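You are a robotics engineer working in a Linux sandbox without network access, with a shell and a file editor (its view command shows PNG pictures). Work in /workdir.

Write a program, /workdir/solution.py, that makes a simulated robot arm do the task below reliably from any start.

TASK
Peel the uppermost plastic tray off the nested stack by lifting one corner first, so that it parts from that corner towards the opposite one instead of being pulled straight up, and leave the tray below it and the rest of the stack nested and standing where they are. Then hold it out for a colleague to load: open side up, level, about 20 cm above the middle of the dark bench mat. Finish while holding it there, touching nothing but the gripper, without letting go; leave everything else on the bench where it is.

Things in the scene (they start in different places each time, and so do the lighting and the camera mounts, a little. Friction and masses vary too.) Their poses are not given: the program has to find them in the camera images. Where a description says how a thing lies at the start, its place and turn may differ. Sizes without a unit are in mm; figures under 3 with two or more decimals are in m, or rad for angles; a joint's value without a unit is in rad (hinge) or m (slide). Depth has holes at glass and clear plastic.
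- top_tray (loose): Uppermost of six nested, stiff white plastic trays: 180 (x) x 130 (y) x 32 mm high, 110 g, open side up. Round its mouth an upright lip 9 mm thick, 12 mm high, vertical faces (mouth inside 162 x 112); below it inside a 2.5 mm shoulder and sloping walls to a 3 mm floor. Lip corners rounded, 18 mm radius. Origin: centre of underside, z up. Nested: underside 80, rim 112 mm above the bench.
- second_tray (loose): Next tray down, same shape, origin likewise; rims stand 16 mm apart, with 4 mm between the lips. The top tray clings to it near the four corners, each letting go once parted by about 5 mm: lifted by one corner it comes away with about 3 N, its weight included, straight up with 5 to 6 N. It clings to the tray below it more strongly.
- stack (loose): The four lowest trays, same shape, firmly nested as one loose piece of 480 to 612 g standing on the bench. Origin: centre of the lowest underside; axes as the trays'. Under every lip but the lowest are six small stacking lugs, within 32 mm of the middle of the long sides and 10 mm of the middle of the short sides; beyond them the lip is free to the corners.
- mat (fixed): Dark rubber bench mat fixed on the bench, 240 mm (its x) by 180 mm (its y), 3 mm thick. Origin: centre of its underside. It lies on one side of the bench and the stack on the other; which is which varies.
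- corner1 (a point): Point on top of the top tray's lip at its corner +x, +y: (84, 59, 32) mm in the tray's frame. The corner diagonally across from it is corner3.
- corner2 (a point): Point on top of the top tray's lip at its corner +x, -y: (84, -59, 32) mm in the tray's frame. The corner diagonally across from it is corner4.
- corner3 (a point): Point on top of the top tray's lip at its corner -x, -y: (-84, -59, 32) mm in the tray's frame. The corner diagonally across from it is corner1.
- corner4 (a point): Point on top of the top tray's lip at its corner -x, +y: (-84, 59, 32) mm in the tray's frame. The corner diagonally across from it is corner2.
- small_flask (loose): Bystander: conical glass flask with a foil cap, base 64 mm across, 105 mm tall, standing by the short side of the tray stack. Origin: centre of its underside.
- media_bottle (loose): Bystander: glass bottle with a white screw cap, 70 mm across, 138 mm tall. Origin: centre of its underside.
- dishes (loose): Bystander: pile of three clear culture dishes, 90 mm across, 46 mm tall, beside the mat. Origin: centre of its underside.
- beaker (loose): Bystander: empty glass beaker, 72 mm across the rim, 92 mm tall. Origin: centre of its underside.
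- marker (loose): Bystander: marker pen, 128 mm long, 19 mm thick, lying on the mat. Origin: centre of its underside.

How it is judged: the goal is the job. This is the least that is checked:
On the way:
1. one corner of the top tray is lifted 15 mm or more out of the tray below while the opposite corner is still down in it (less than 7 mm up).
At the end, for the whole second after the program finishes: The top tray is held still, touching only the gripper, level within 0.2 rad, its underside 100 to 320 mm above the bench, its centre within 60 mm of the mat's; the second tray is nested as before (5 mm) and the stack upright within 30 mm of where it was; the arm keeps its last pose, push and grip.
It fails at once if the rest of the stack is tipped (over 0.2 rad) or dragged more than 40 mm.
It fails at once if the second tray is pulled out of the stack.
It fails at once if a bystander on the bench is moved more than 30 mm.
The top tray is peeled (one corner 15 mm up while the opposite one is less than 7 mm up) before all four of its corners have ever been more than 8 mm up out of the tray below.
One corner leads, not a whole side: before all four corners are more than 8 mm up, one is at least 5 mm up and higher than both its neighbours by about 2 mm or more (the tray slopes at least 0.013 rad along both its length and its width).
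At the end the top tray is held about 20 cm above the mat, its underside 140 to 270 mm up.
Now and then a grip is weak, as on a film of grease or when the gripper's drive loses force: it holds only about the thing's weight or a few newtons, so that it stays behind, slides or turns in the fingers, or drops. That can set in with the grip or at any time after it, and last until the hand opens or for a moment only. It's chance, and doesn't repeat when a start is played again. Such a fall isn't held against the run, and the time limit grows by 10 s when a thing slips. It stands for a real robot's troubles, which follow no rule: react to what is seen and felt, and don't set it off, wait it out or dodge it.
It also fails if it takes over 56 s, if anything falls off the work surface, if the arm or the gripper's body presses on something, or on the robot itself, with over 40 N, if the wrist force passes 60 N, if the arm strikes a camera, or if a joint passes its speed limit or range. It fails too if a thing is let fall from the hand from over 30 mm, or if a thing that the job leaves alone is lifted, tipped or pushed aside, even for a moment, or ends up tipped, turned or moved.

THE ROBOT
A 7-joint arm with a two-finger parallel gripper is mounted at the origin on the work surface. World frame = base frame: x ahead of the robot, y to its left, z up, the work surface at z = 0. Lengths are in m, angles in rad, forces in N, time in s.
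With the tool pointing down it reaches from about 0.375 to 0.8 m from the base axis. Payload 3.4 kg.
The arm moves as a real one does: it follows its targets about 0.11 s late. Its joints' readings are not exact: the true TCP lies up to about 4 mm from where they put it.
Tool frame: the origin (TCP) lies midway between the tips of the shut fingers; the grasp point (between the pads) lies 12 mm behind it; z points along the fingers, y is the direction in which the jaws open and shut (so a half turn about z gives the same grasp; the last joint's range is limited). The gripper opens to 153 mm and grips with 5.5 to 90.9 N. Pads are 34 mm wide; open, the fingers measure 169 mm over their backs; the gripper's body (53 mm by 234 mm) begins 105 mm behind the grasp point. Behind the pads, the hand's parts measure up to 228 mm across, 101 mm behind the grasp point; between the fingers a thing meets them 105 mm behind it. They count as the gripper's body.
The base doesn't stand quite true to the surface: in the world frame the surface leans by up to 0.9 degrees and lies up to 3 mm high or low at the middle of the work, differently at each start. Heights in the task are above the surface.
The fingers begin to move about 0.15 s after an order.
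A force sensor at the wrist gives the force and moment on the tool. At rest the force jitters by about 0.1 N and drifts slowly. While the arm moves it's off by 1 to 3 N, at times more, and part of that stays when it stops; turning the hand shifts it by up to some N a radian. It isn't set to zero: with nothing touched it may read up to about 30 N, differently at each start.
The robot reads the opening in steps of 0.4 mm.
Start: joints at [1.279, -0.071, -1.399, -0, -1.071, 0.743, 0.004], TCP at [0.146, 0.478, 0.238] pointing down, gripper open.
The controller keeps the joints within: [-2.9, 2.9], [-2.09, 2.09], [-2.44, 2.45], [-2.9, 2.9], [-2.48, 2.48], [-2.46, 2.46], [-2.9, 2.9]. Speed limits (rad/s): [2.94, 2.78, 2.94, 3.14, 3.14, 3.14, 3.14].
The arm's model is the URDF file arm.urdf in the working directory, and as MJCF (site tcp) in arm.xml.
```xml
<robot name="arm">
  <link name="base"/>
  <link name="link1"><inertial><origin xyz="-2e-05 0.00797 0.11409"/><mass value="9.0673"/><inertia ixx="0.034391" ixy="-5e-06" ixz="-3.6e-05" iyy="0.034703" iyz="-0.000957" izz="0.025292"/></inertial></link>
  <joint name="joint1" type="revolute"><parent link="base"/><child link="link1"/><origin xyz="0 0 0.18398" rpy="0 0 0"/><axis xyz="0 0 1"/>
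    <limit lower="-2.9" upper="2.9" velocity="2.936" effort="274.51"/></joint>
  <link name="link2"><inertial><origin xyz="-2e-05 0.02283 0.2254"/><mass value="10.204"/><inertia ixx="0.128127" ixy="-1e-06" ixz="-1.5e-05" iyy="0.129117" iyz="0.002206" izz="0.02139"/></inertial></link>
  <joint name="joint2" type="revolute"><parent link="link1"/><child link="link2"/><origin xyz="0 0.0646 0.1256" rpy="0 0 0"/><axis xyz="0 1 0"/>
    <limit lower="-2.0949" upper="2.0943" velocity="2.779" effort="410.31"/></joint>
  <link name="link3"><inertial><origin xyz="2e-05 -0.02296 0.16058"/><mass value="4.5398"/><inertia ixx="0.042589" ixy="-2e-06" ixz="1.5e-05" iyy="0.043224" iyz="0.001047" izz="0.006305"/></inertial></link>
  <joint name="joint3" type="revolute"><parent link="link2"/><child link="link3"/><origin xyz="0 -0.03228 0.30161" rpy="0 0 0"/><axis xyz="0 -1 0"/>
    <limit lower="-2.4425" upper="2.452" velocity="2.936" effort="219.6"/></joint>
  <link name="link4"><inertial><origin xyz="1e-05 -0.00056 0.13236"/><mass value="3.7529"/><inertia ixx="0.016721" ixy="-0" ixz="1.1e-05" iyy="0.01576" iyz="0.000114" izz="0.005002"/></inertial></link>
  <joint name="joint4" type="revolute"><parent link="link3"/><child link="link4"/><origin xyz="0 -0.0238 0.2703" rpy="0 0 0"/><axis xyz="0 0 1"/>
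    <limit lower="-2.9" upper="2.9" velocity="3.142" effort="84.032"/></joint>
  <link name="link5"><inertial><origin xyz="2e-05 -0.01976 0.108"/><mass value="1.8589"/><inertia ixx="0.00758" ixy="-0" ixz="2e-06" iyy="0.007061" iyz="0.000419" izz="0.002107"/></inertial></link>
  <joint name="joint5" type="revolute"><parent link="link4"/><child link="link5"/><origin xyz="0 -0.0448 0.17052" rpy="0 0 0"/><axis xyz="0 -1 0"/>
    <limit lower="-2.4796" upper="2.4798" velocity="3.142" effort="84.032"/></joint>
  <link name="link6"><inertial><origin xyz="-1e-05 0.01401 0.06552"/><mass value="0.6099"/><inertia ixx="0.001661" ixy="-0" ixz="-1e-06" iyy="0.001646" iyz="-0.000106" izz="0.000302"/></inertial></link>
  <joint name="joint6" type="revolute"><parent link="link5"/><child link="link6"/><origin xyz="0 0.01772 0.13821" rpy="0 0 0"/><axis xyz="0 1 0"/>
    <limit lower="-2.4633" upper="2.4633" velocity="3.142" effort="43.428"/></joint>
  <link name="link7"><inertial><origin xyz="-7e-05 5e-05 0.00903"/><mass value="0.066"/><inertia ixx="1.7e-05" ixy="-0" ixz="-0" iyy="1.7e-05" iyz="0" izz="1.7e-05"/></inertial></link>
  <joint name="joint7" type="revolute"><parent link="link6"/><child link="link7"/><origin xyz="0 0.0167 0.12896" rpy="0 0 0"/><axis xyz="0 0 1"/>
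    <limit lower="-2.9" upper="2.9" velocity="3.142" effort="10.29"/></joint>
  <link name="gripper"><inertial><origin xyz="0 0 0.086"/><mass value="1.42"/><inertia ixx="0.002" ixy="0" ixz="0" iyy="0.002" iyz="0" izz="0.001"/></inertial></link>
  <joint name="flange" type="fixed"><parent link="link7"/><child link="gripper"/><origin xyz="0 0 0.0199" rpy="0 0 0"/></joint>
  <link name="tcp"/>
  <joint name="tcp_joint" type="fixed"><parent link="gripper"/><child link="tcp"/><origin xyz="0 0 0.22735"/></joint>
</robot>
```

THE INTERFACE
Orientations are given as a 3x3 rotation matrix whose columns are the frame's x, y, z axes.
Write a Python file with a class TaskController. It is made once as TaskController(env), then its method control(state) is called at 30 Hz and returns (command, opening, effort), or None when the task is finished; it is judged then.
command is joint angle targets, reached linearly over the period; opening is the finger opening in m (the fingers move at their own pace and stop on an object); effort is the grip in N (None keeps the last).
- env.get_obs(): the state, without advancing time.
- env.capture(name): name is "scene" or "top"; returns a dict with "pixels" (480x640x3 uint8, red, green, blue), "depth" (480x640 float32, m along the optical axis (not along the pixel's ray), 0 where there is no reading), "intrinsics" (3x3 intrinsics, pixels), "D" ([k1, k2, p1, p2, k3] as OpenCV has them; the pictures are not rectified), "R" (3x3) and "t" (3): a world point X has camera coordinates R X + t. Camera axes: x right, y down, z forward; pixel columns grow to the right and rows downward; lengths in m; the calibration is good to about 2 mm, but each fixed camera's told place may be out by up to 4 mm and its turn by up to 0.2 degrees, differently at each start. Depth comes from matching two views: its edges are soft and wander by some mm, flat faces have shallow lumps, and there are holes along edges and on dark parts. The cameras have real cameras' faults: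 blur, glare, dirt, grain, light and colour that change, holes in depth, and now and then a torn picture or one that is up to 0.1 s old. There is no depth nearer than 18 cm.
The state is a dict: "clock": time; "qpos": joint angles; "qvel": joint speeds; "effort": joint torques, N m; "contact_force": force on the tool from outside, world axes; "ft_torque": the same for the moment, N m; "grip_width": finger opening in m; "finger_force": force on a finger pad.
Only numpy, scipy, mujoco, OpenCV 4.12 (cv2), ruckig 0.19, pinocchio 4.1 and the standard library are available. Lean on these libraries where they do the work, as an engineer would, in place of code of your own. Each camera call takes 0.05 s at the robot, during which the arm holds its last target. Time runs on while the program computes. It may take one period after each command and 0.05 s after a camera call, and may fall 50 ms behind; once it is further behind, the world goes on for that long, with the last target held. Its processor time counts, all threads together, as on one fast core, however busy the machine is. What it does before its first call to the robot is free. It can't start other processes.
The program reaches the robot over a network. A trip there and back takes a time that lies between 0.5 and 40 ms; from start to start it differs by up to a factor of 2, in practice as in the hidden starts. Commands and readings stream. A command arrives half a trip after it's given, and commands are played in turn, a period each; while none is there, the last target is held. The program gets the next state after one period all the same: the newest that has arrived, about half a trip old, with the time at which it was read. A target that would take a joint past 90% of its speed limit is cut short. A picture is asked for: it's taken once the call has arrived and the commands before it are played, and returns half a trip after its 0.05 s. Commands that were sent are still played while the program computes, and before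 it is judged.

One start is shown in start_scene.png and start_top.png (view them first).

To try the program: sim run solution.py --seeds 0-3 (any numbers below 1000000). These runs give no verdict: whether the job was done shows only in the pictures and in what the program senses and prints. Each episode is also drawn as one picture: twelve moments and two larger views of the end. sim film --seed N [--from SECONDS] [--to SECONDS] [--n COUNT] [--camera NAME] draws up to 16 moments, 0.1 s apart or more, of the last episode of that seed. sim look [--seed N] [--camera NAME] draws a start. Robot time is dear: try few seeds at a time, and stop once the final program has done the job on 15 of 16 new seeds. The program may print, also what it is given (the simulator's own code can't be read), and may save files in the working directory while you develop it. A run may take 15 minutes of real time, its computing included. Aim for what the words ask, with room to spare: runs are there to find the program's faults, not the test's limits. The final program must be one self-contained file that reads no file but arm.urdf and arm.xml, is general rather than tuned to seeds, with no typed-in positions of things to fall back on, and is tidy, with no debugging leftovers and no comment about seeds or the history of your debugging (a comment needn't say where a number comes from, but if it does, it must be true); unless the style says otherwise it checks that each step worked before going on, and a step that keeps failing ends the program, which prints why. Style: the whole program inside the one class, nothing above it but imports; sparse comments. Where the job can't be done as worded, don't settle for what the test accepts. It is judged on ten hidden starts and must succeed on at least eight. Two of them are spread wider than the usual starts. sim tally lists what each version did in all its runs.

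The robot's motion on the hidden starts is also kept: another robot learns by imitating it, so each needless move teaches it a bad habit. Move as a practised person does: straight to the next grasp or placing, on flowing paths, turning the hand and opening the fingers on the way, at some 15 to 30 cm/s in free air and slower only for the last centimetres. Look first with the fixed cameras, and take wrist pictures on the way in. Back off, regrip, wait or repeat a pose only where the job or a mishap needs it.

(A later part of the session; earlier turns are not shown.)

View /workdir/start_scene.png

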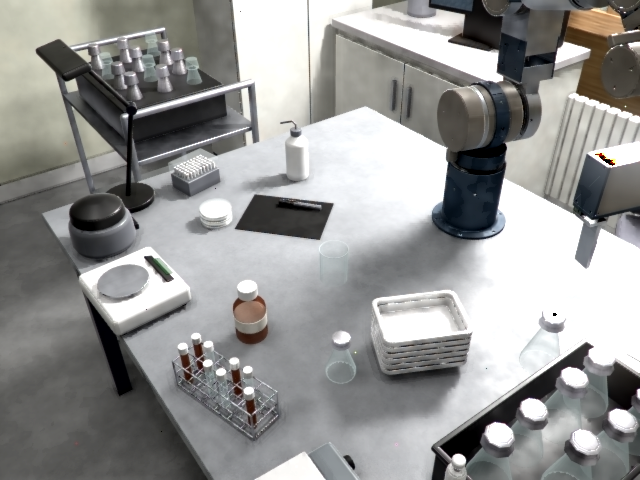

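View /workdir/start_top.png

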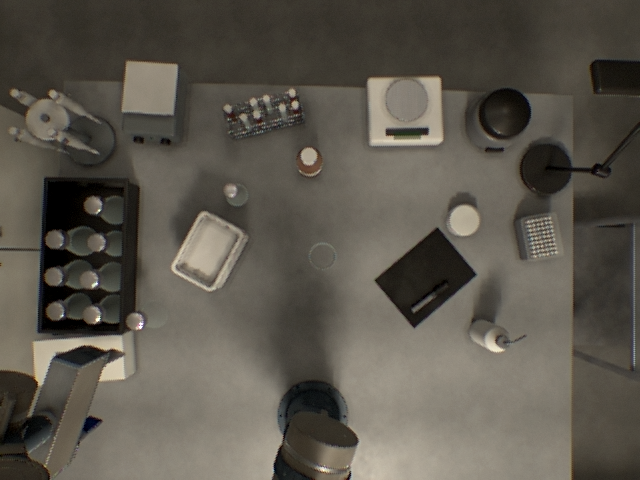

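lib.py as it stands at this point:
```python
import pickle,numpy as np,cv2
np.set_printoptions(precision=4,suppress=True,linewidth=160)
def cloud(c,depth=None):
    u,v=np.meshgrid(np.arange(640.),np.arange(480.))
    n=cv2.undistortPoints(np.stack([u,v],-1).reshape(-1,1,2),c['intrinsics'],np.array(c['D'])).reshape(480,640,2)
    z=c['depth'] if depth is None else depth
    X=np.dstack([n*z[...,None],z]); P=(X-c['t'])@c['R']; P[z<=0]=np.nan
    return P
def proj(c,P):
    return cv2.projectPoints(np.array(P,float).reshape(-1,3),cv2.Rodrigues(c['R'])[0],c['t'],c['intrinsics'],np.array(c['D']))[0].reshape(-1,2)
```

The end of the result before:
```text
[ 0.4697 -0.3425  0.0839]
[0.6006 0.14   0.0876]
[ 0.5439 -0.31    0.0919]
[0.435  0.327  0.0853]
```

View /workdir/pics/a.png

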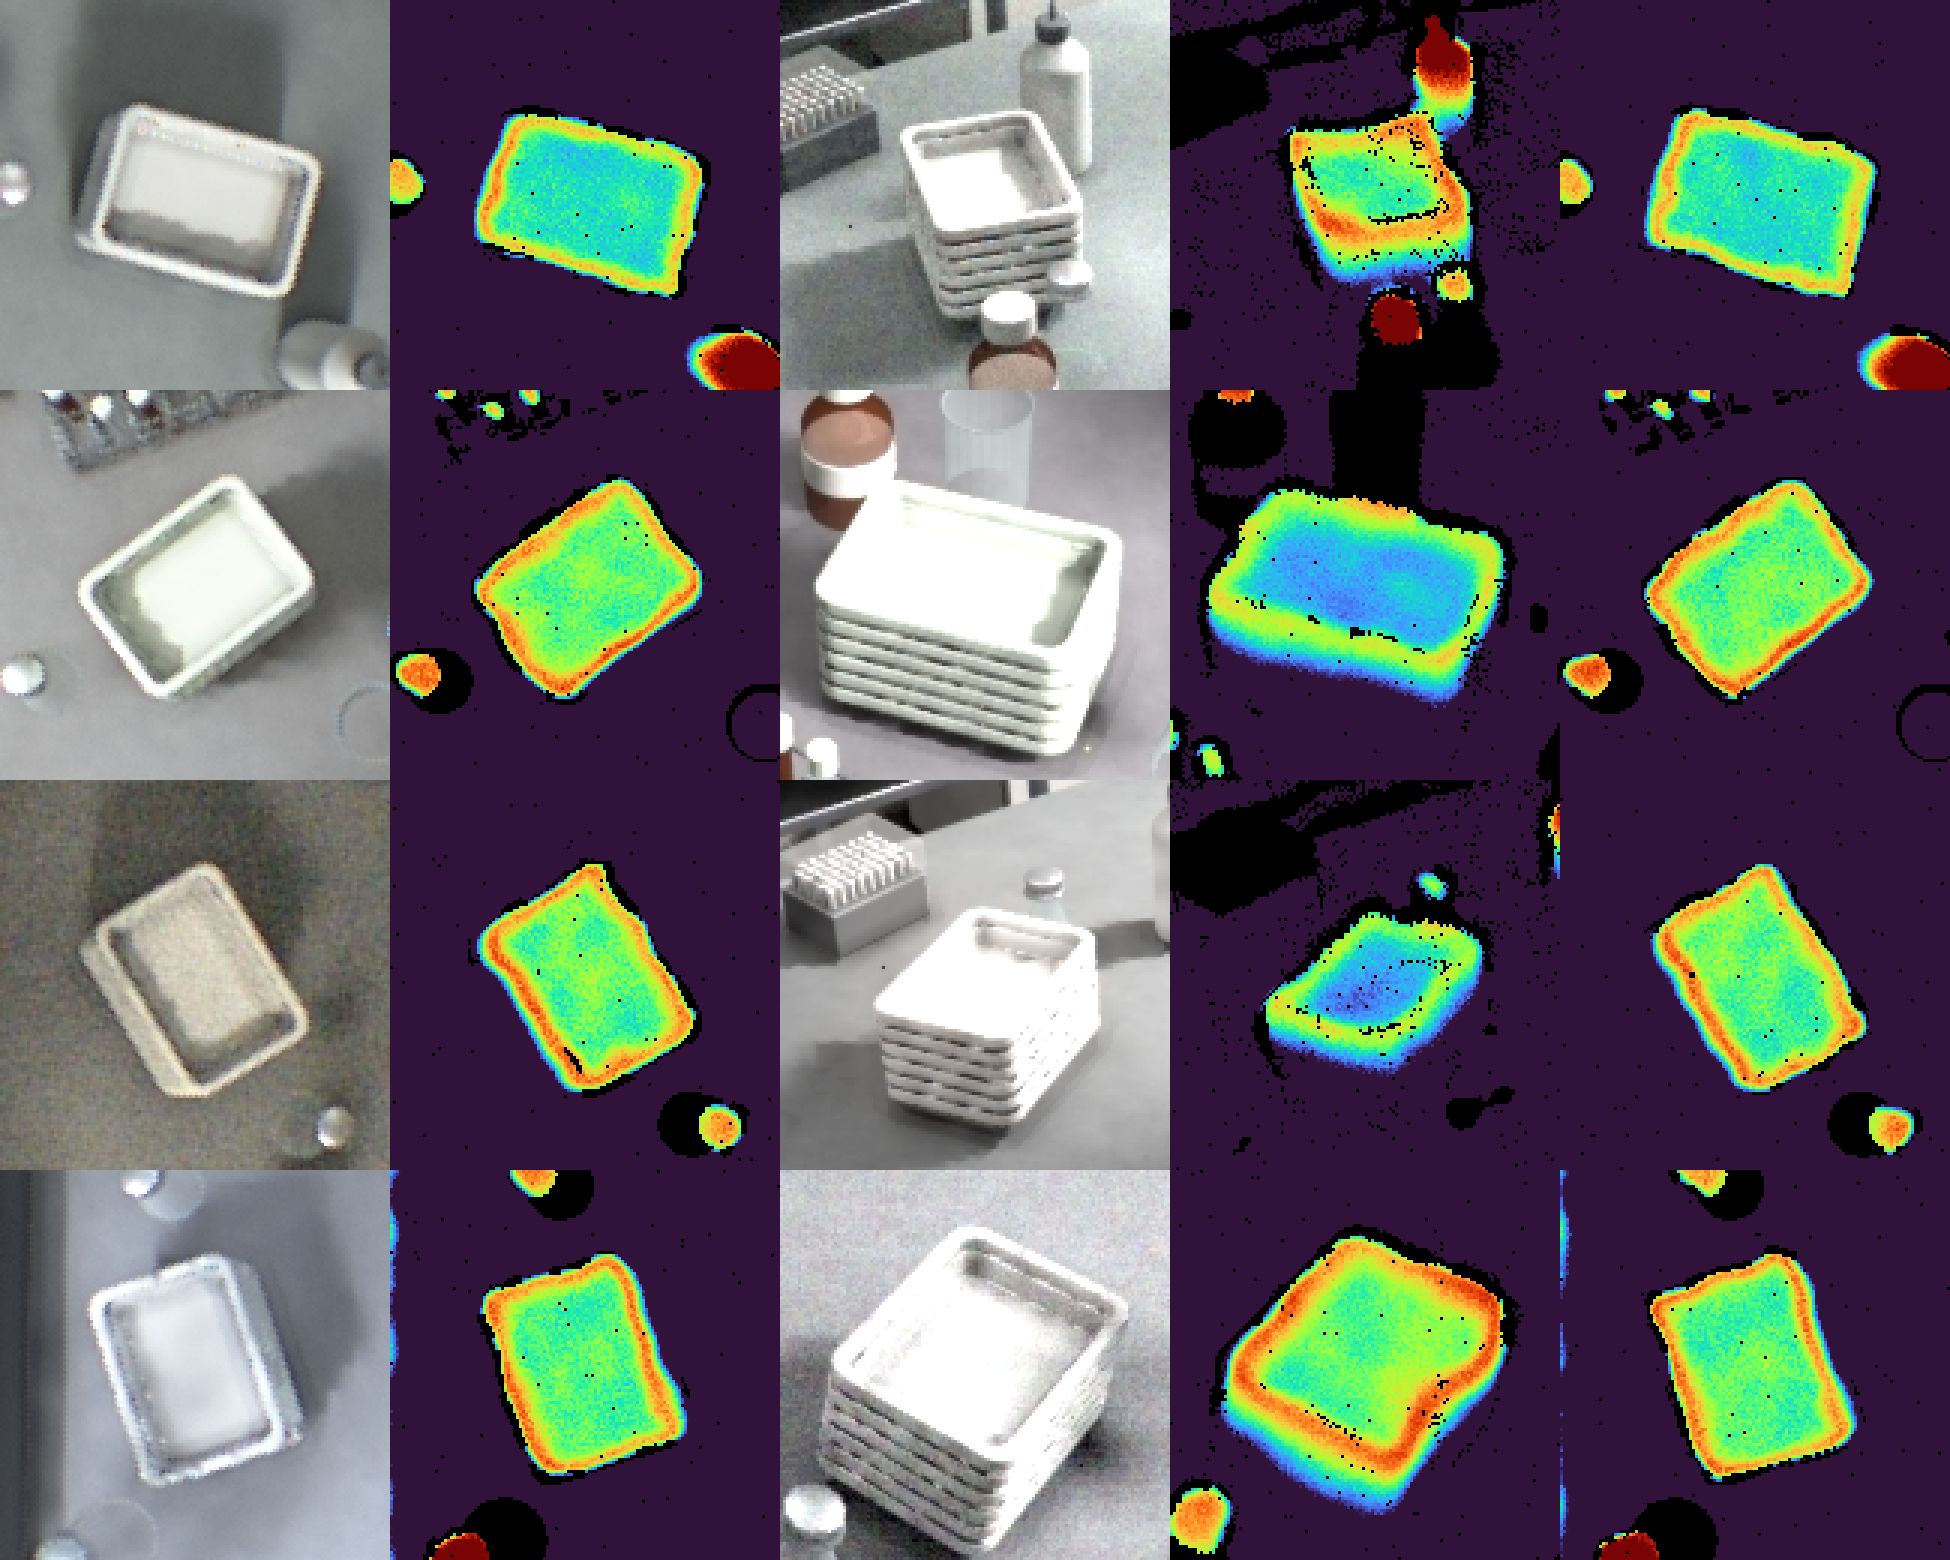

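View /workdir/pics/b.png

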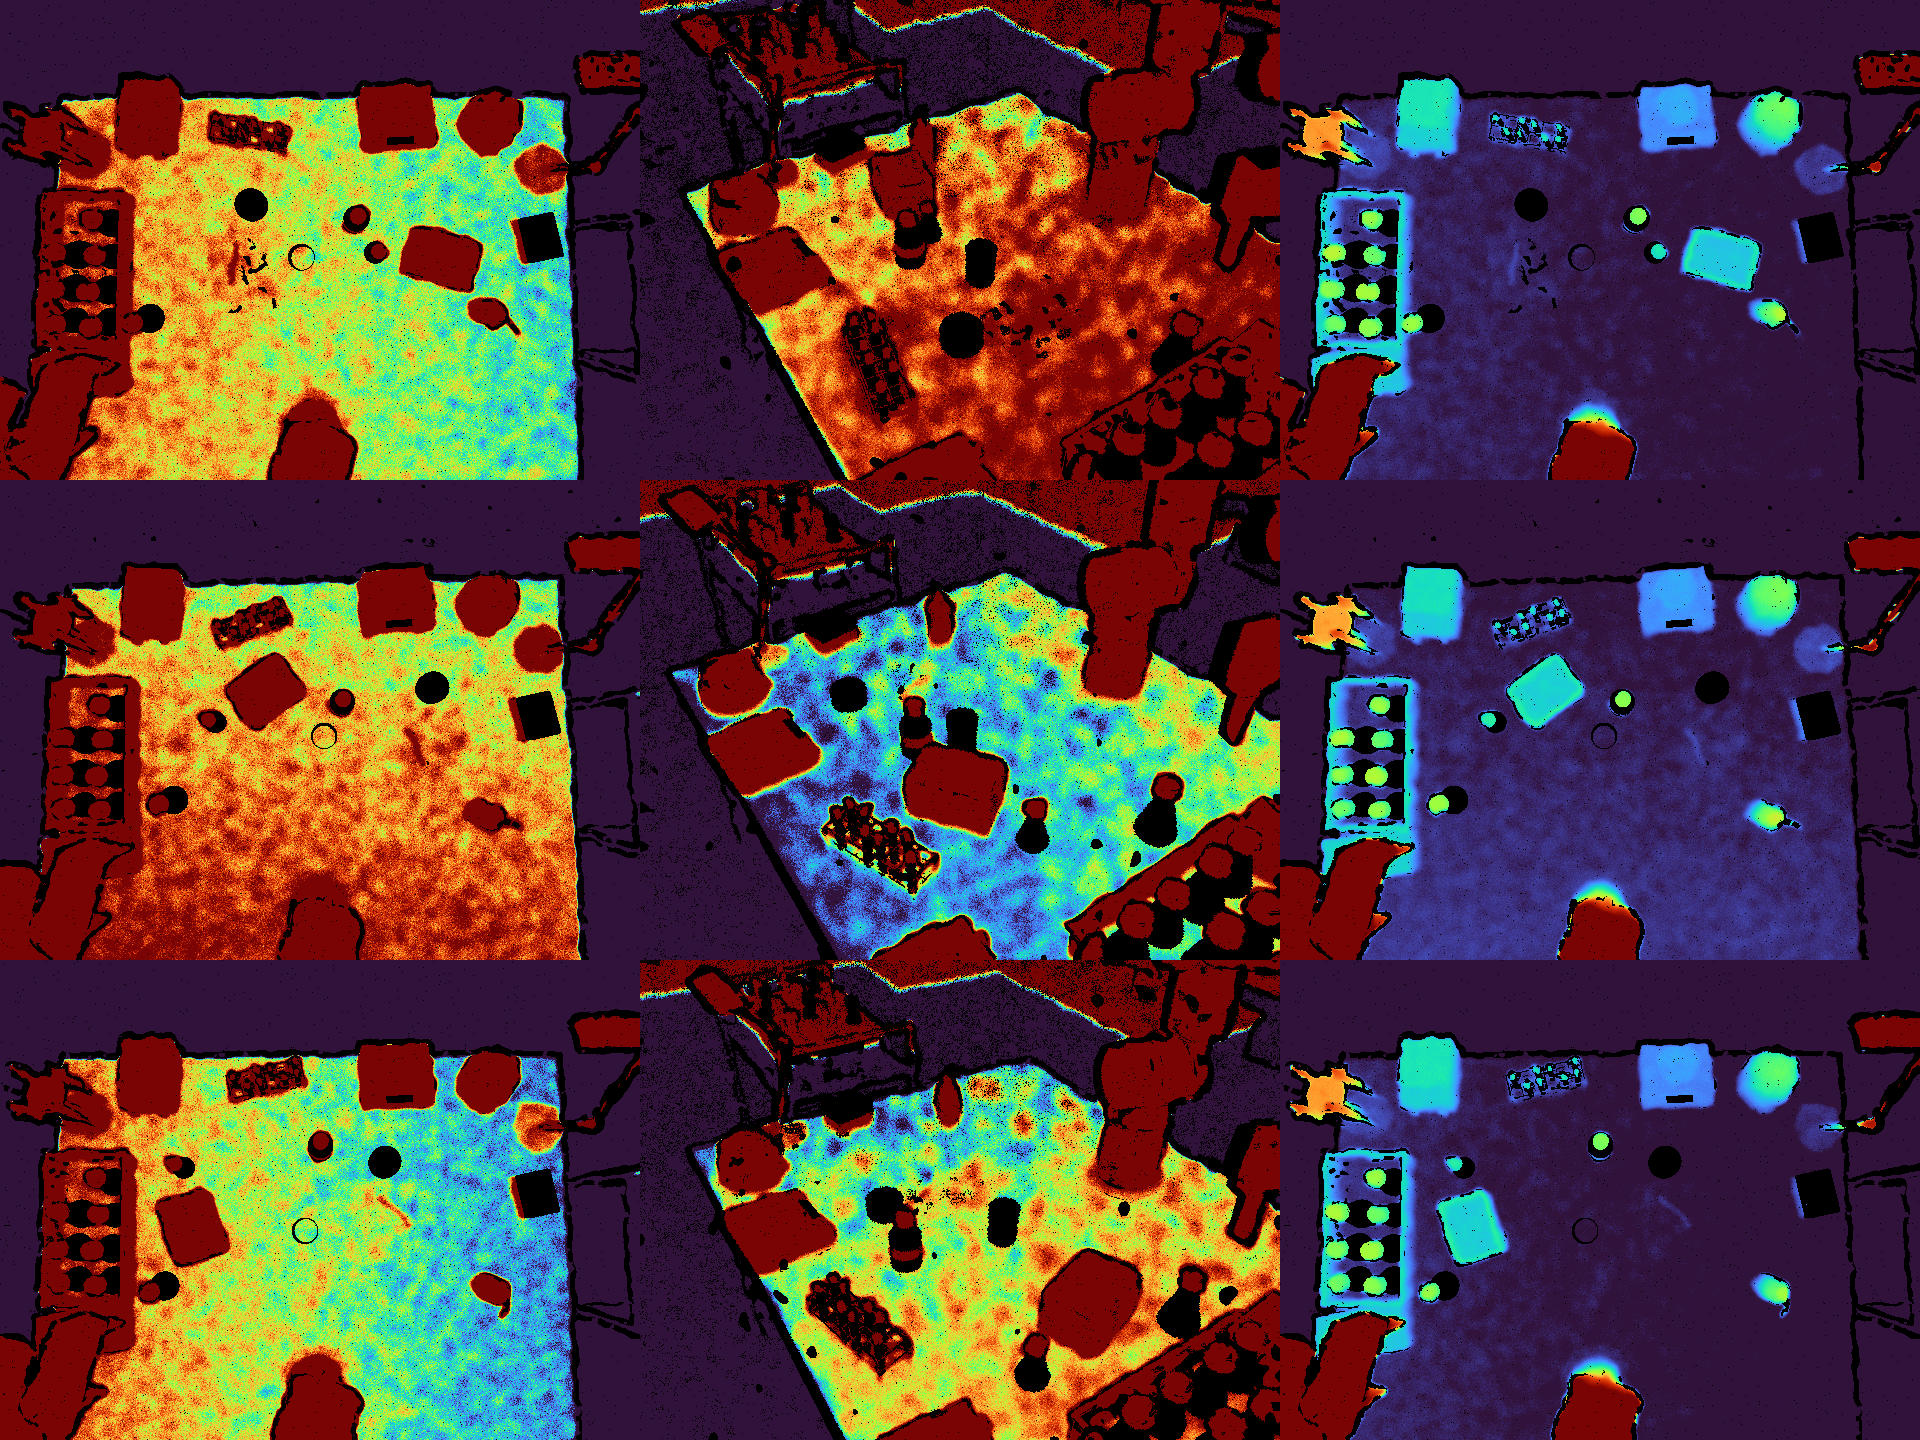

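```bash
cd /workdir; cat > p.py <<'E'
from lib import *
import time
from scipy.optimize import least_squares, minimize
from scipy.spatial.transform import Rotation as Rot
from scipy import ndimage as ni
def plane(P):
    p=P[::4,::4].reshape(-1,3); r=np.hypot(p[:,0],p[:,1]); p=p[(abs(p[:,2])<.03)&(r>.2)&(r<.8)&(p[:,0]>.1)]
    A=np.c_[p[:,0]-.5,p[:,1],np.ones(len(p))]; k=np.ones(len(p),bool)
    for t in(.012,.007,.006,.006):
        c=np.linalg.lstsq(A[k],p[k,2],rcond=None)[0]; k=abs(A@c-p[:,2])<t
    return c
def rr(x,y):
    a=abs(x)-.072;b=abs(y)-.047
    return np.hypot(np.maximum(a,0),np.maximum(b,0))+np.minimum(np.maximum(a,b),0)-.018
def outline():
    a=np.linspace(-.07,.07,30);b=np.linspace(-.045,.045,20);p=[];n=[]
    for s in(1,-1):
        p+=[(x,s*.065) for x in a]+[(s*.09,y) for y in b]; n+=[(0,s)]*30+[(s,0)]*20
    return np.array(p),np.array(n,float)
ims=[];prof=np.full((600,900,3),255,np.uint8)
for i in range(8):
    d=pickle.load(open(f'data/s{i}.pkl','rb'))
    c=d['top'][0]; z=np.median([x['depth'] for x in d['top']],0); P=cloud(c,z); pl=plane(P); print(i,pl,plane(cloud(d['scene'][0])))
    cz=(-c['R'].T@c['t'])[2]; P=cloud(c,z*cz/(cz-pl[2])); pl=plane(P)
    H=P[...,2]-(pl[0]*(P[...,0]-.5)+pl[1]*P[...,1]+pl[2])
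    n,L=cv2.connectedComponents(np.uint8((H>.07)&(H<.13)))
    best=[]
    for k in range(1,n):
        if (L==k).sum()<1500: continue
        (x,y),(w,h),a=cv2.minAreaRect(np.float32(P[L==k][:,:2]))
        if w<h: w,h,a=h,w,a+90
        best.append((abs(w-.18)+abs(h-.13),x,y,np.radians(a)))
    x0=np.array(min(best)[1:]); o,nn=outline(); row=[]
    for name in('top','scene'):
        c=d[name][0]; im=np.median([x['pixels'] for x in d[name]],0); g=cv2.GaussianBlur(im.mean(2),(0,0),.6)
        def pts(x,off):
            R=Rot.from_euler('z',x[2]).as_matrix()[:2,:2]; q=(o+nn*off)@R.T+x[:2]
            return proj(c,np.c_[q,.112+pl[0]*(q[:,0]-.5)+pl[1]*q[:,1]])
        def f(x):
            s=lambda off: ni.map_coordinates(g,pts(x,off).T[::-1],order=1)
            a=s(-.002)-s(.002);b=s(-.007)-s(-.011)
            return -np.mean(np.arcsinh(a/10)+np.arcsinh(b/10))
        r=minimize(f,x0,method='Nelder-Mead',options=dict(initial_simplex=np.vstack([x0,x0+np.diag([.003,.003,.03])]),xatol=1e-4,fatol=1e-3))
        print('   ',name,r.x,(r.x-x0)*1000,r.fun,r.nfev); x0=r.x
        u,v=pts(x0,0).mean(0).astype(int); cr=cv2.resize(np.uint8(im[v-60:v+60,u-60:u+60,::-1]),None,fx=4,fy=4,interpolation=cv2.INTER_CUBIC)
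        for off in(0,-.009):
            for q in (pts(x0,off)-[u-60,v-60]+.5)*4-.5: cv2.circle(cr,tuple(np.round(q).astype(int)),1,(0,0,255),-1)
        row.append(cr)
        if name=='top':
            R=Rot.from_euler('z',x0[2]).as_matrix()[:2,:2]; q=(P[...,:2]-x0[:2])@R; dd=rr(q[...,0],q[...,1]); k=dd<.02
            for a,b in zip(dd[k],H[k]): cv2.circle(prof,(int((a+.065)*1e4),int((.125-b)*1e4)),0,(0,0,0))
    ims.append(np.hstack(row))
    k=(P[...,0]>.2)&(P[...,0]<.75)&(abs(P[...,1])<.55)&(H<.3); print('   tallest',np.sort(H[k&(P[...,1]<0)])[-3],np.sort(H[k&(P[...,1]>0)&(P[...,0]>.28)])[-3])
for a in(0,-.009): cv2.line(prof,(int((a+.065)*1e4),0),(int((a+.065)*1e4),600),(0,0,255))
for b in(.112,.083): cv2.line(prof,(0,int((.125-b)*1e4)),(900,int((.125-b)*1e4)),(0,0,255))
cv2.imwrite('pics/b.png',prof)
cv2.imwrite('pics/a.png',np.vstack([np.hstack(ims[i:i+2]) for i in (0,2,4,6)]))
E
python p.py
```

View /workdir/pics/a.png

View /workdir/pics/b.png

```text
0 [-0.0006  0.0102  0.0021] [-0.0039  0.012   0.0107]
    top [ 0.4662 -0.342   1.2958] [-3.316   5.2907 30.5008] -4.4061451026268985 75
    scene [ 0.4713 -0.3531  1.2771] [  5.0623 -11.095  -18.7119] -1.0446006320023815 89
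   tallest 0.16429634799986853 0.14199985981731664
1 [-0.0133  0.0029  0.0058] [-0.0116  0.0023 -0.0073]
    top [0.5983 0.1411 2.1962] [-2.2748 -1.3268 21.5777] -4.311010508201364 78
    scene [0.6072 0.1411 2.1995] [8.8769 0.0319 3.2715] -2.6818198952742187 103
   tallest 0.16313163768962022 0.1425191999916923
2 [0.0053 0.0113 0.0075] [ 0.0046  0.0136 -0.0056]
    top [ 0.5418 -0.3085  0.5544] [-2.7856  7.1541 -0.5761] -3.9500236283903307 84
    scene [ 0.5518 -0.3109  0.5958] [ 9.9419 -2.3416 41.3356] -0.7550988094818984 109
   tallest 0.16546832125398458 0.14004408374985872
3 [0.0144 0.0025 0.0001] [ 0.0139  0.0028 -0.0007]
    top [0.4546 0.2503 1.8328] [-1.3091 -5.8623  7.5211] -4.117753106562688 76
    scene [0.4585 0.2555 1.8399] [3.8834 5.1816 7.1108] -4.133162254480434 77
   tallest 0.16472255266899602 0.14160941985819597
4 [-0.0103 -0.0024 -0.001 ] [-0.0119 -0.0005  0.0034]
    top [ 0.5095 -0.3332  1.8344] [-2.6183  6.5072  6.3116] -3.989229601927114 82
    scene [ 0.5119 -0.3377  1.8479] [ 2.3175 -4.4927 13.488 ] -2.1558948839032355 67
   tallest 0.1643502393875801 0.14115981263997063
5 [-0.0006  0.0134 -0.0006] [-0.0009  0.0126  0.0016]
    top [0.4342 0.3266 0.3155] [-3.9556 -5.3157 16.9278] -4.064285812957436 78
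    scene [0.4355 0.3253 0.3303] [ 1.3016 -1.2394 14.8084] -3.1095823011359602 74
   tallest 0.16325092904728786 0.13937101196528354
6 [-0.0099  0.0003  0.0007] [-0.0089  0.0041  0.0013]
    top [ 0.4015 -0.3109  2.5559] [-0.5217  3.5292  1.9127] -4.422680366472386 73
    scene [ 0.4055 -0.3121  2.5514] [ 4.0013 -1.2247 -4.5685] -2.5074776641206737 70
   tallest 0.16416611460632763 0.14003546089727578
7 [0.0091 0.0112 0.0056] [0.0045 0.0111 0.0026]
    top [0.5128 0.2365 1.9915] [-2.9105 -5.9446 15.6098] -3.548789537951417 68
    scene [0.5111 0.2384 1.9981] [-1.7218  1.8956  6.6806] -4.31259701690545 72
   tallest 0.16997627002330484 0.141029789629396
```

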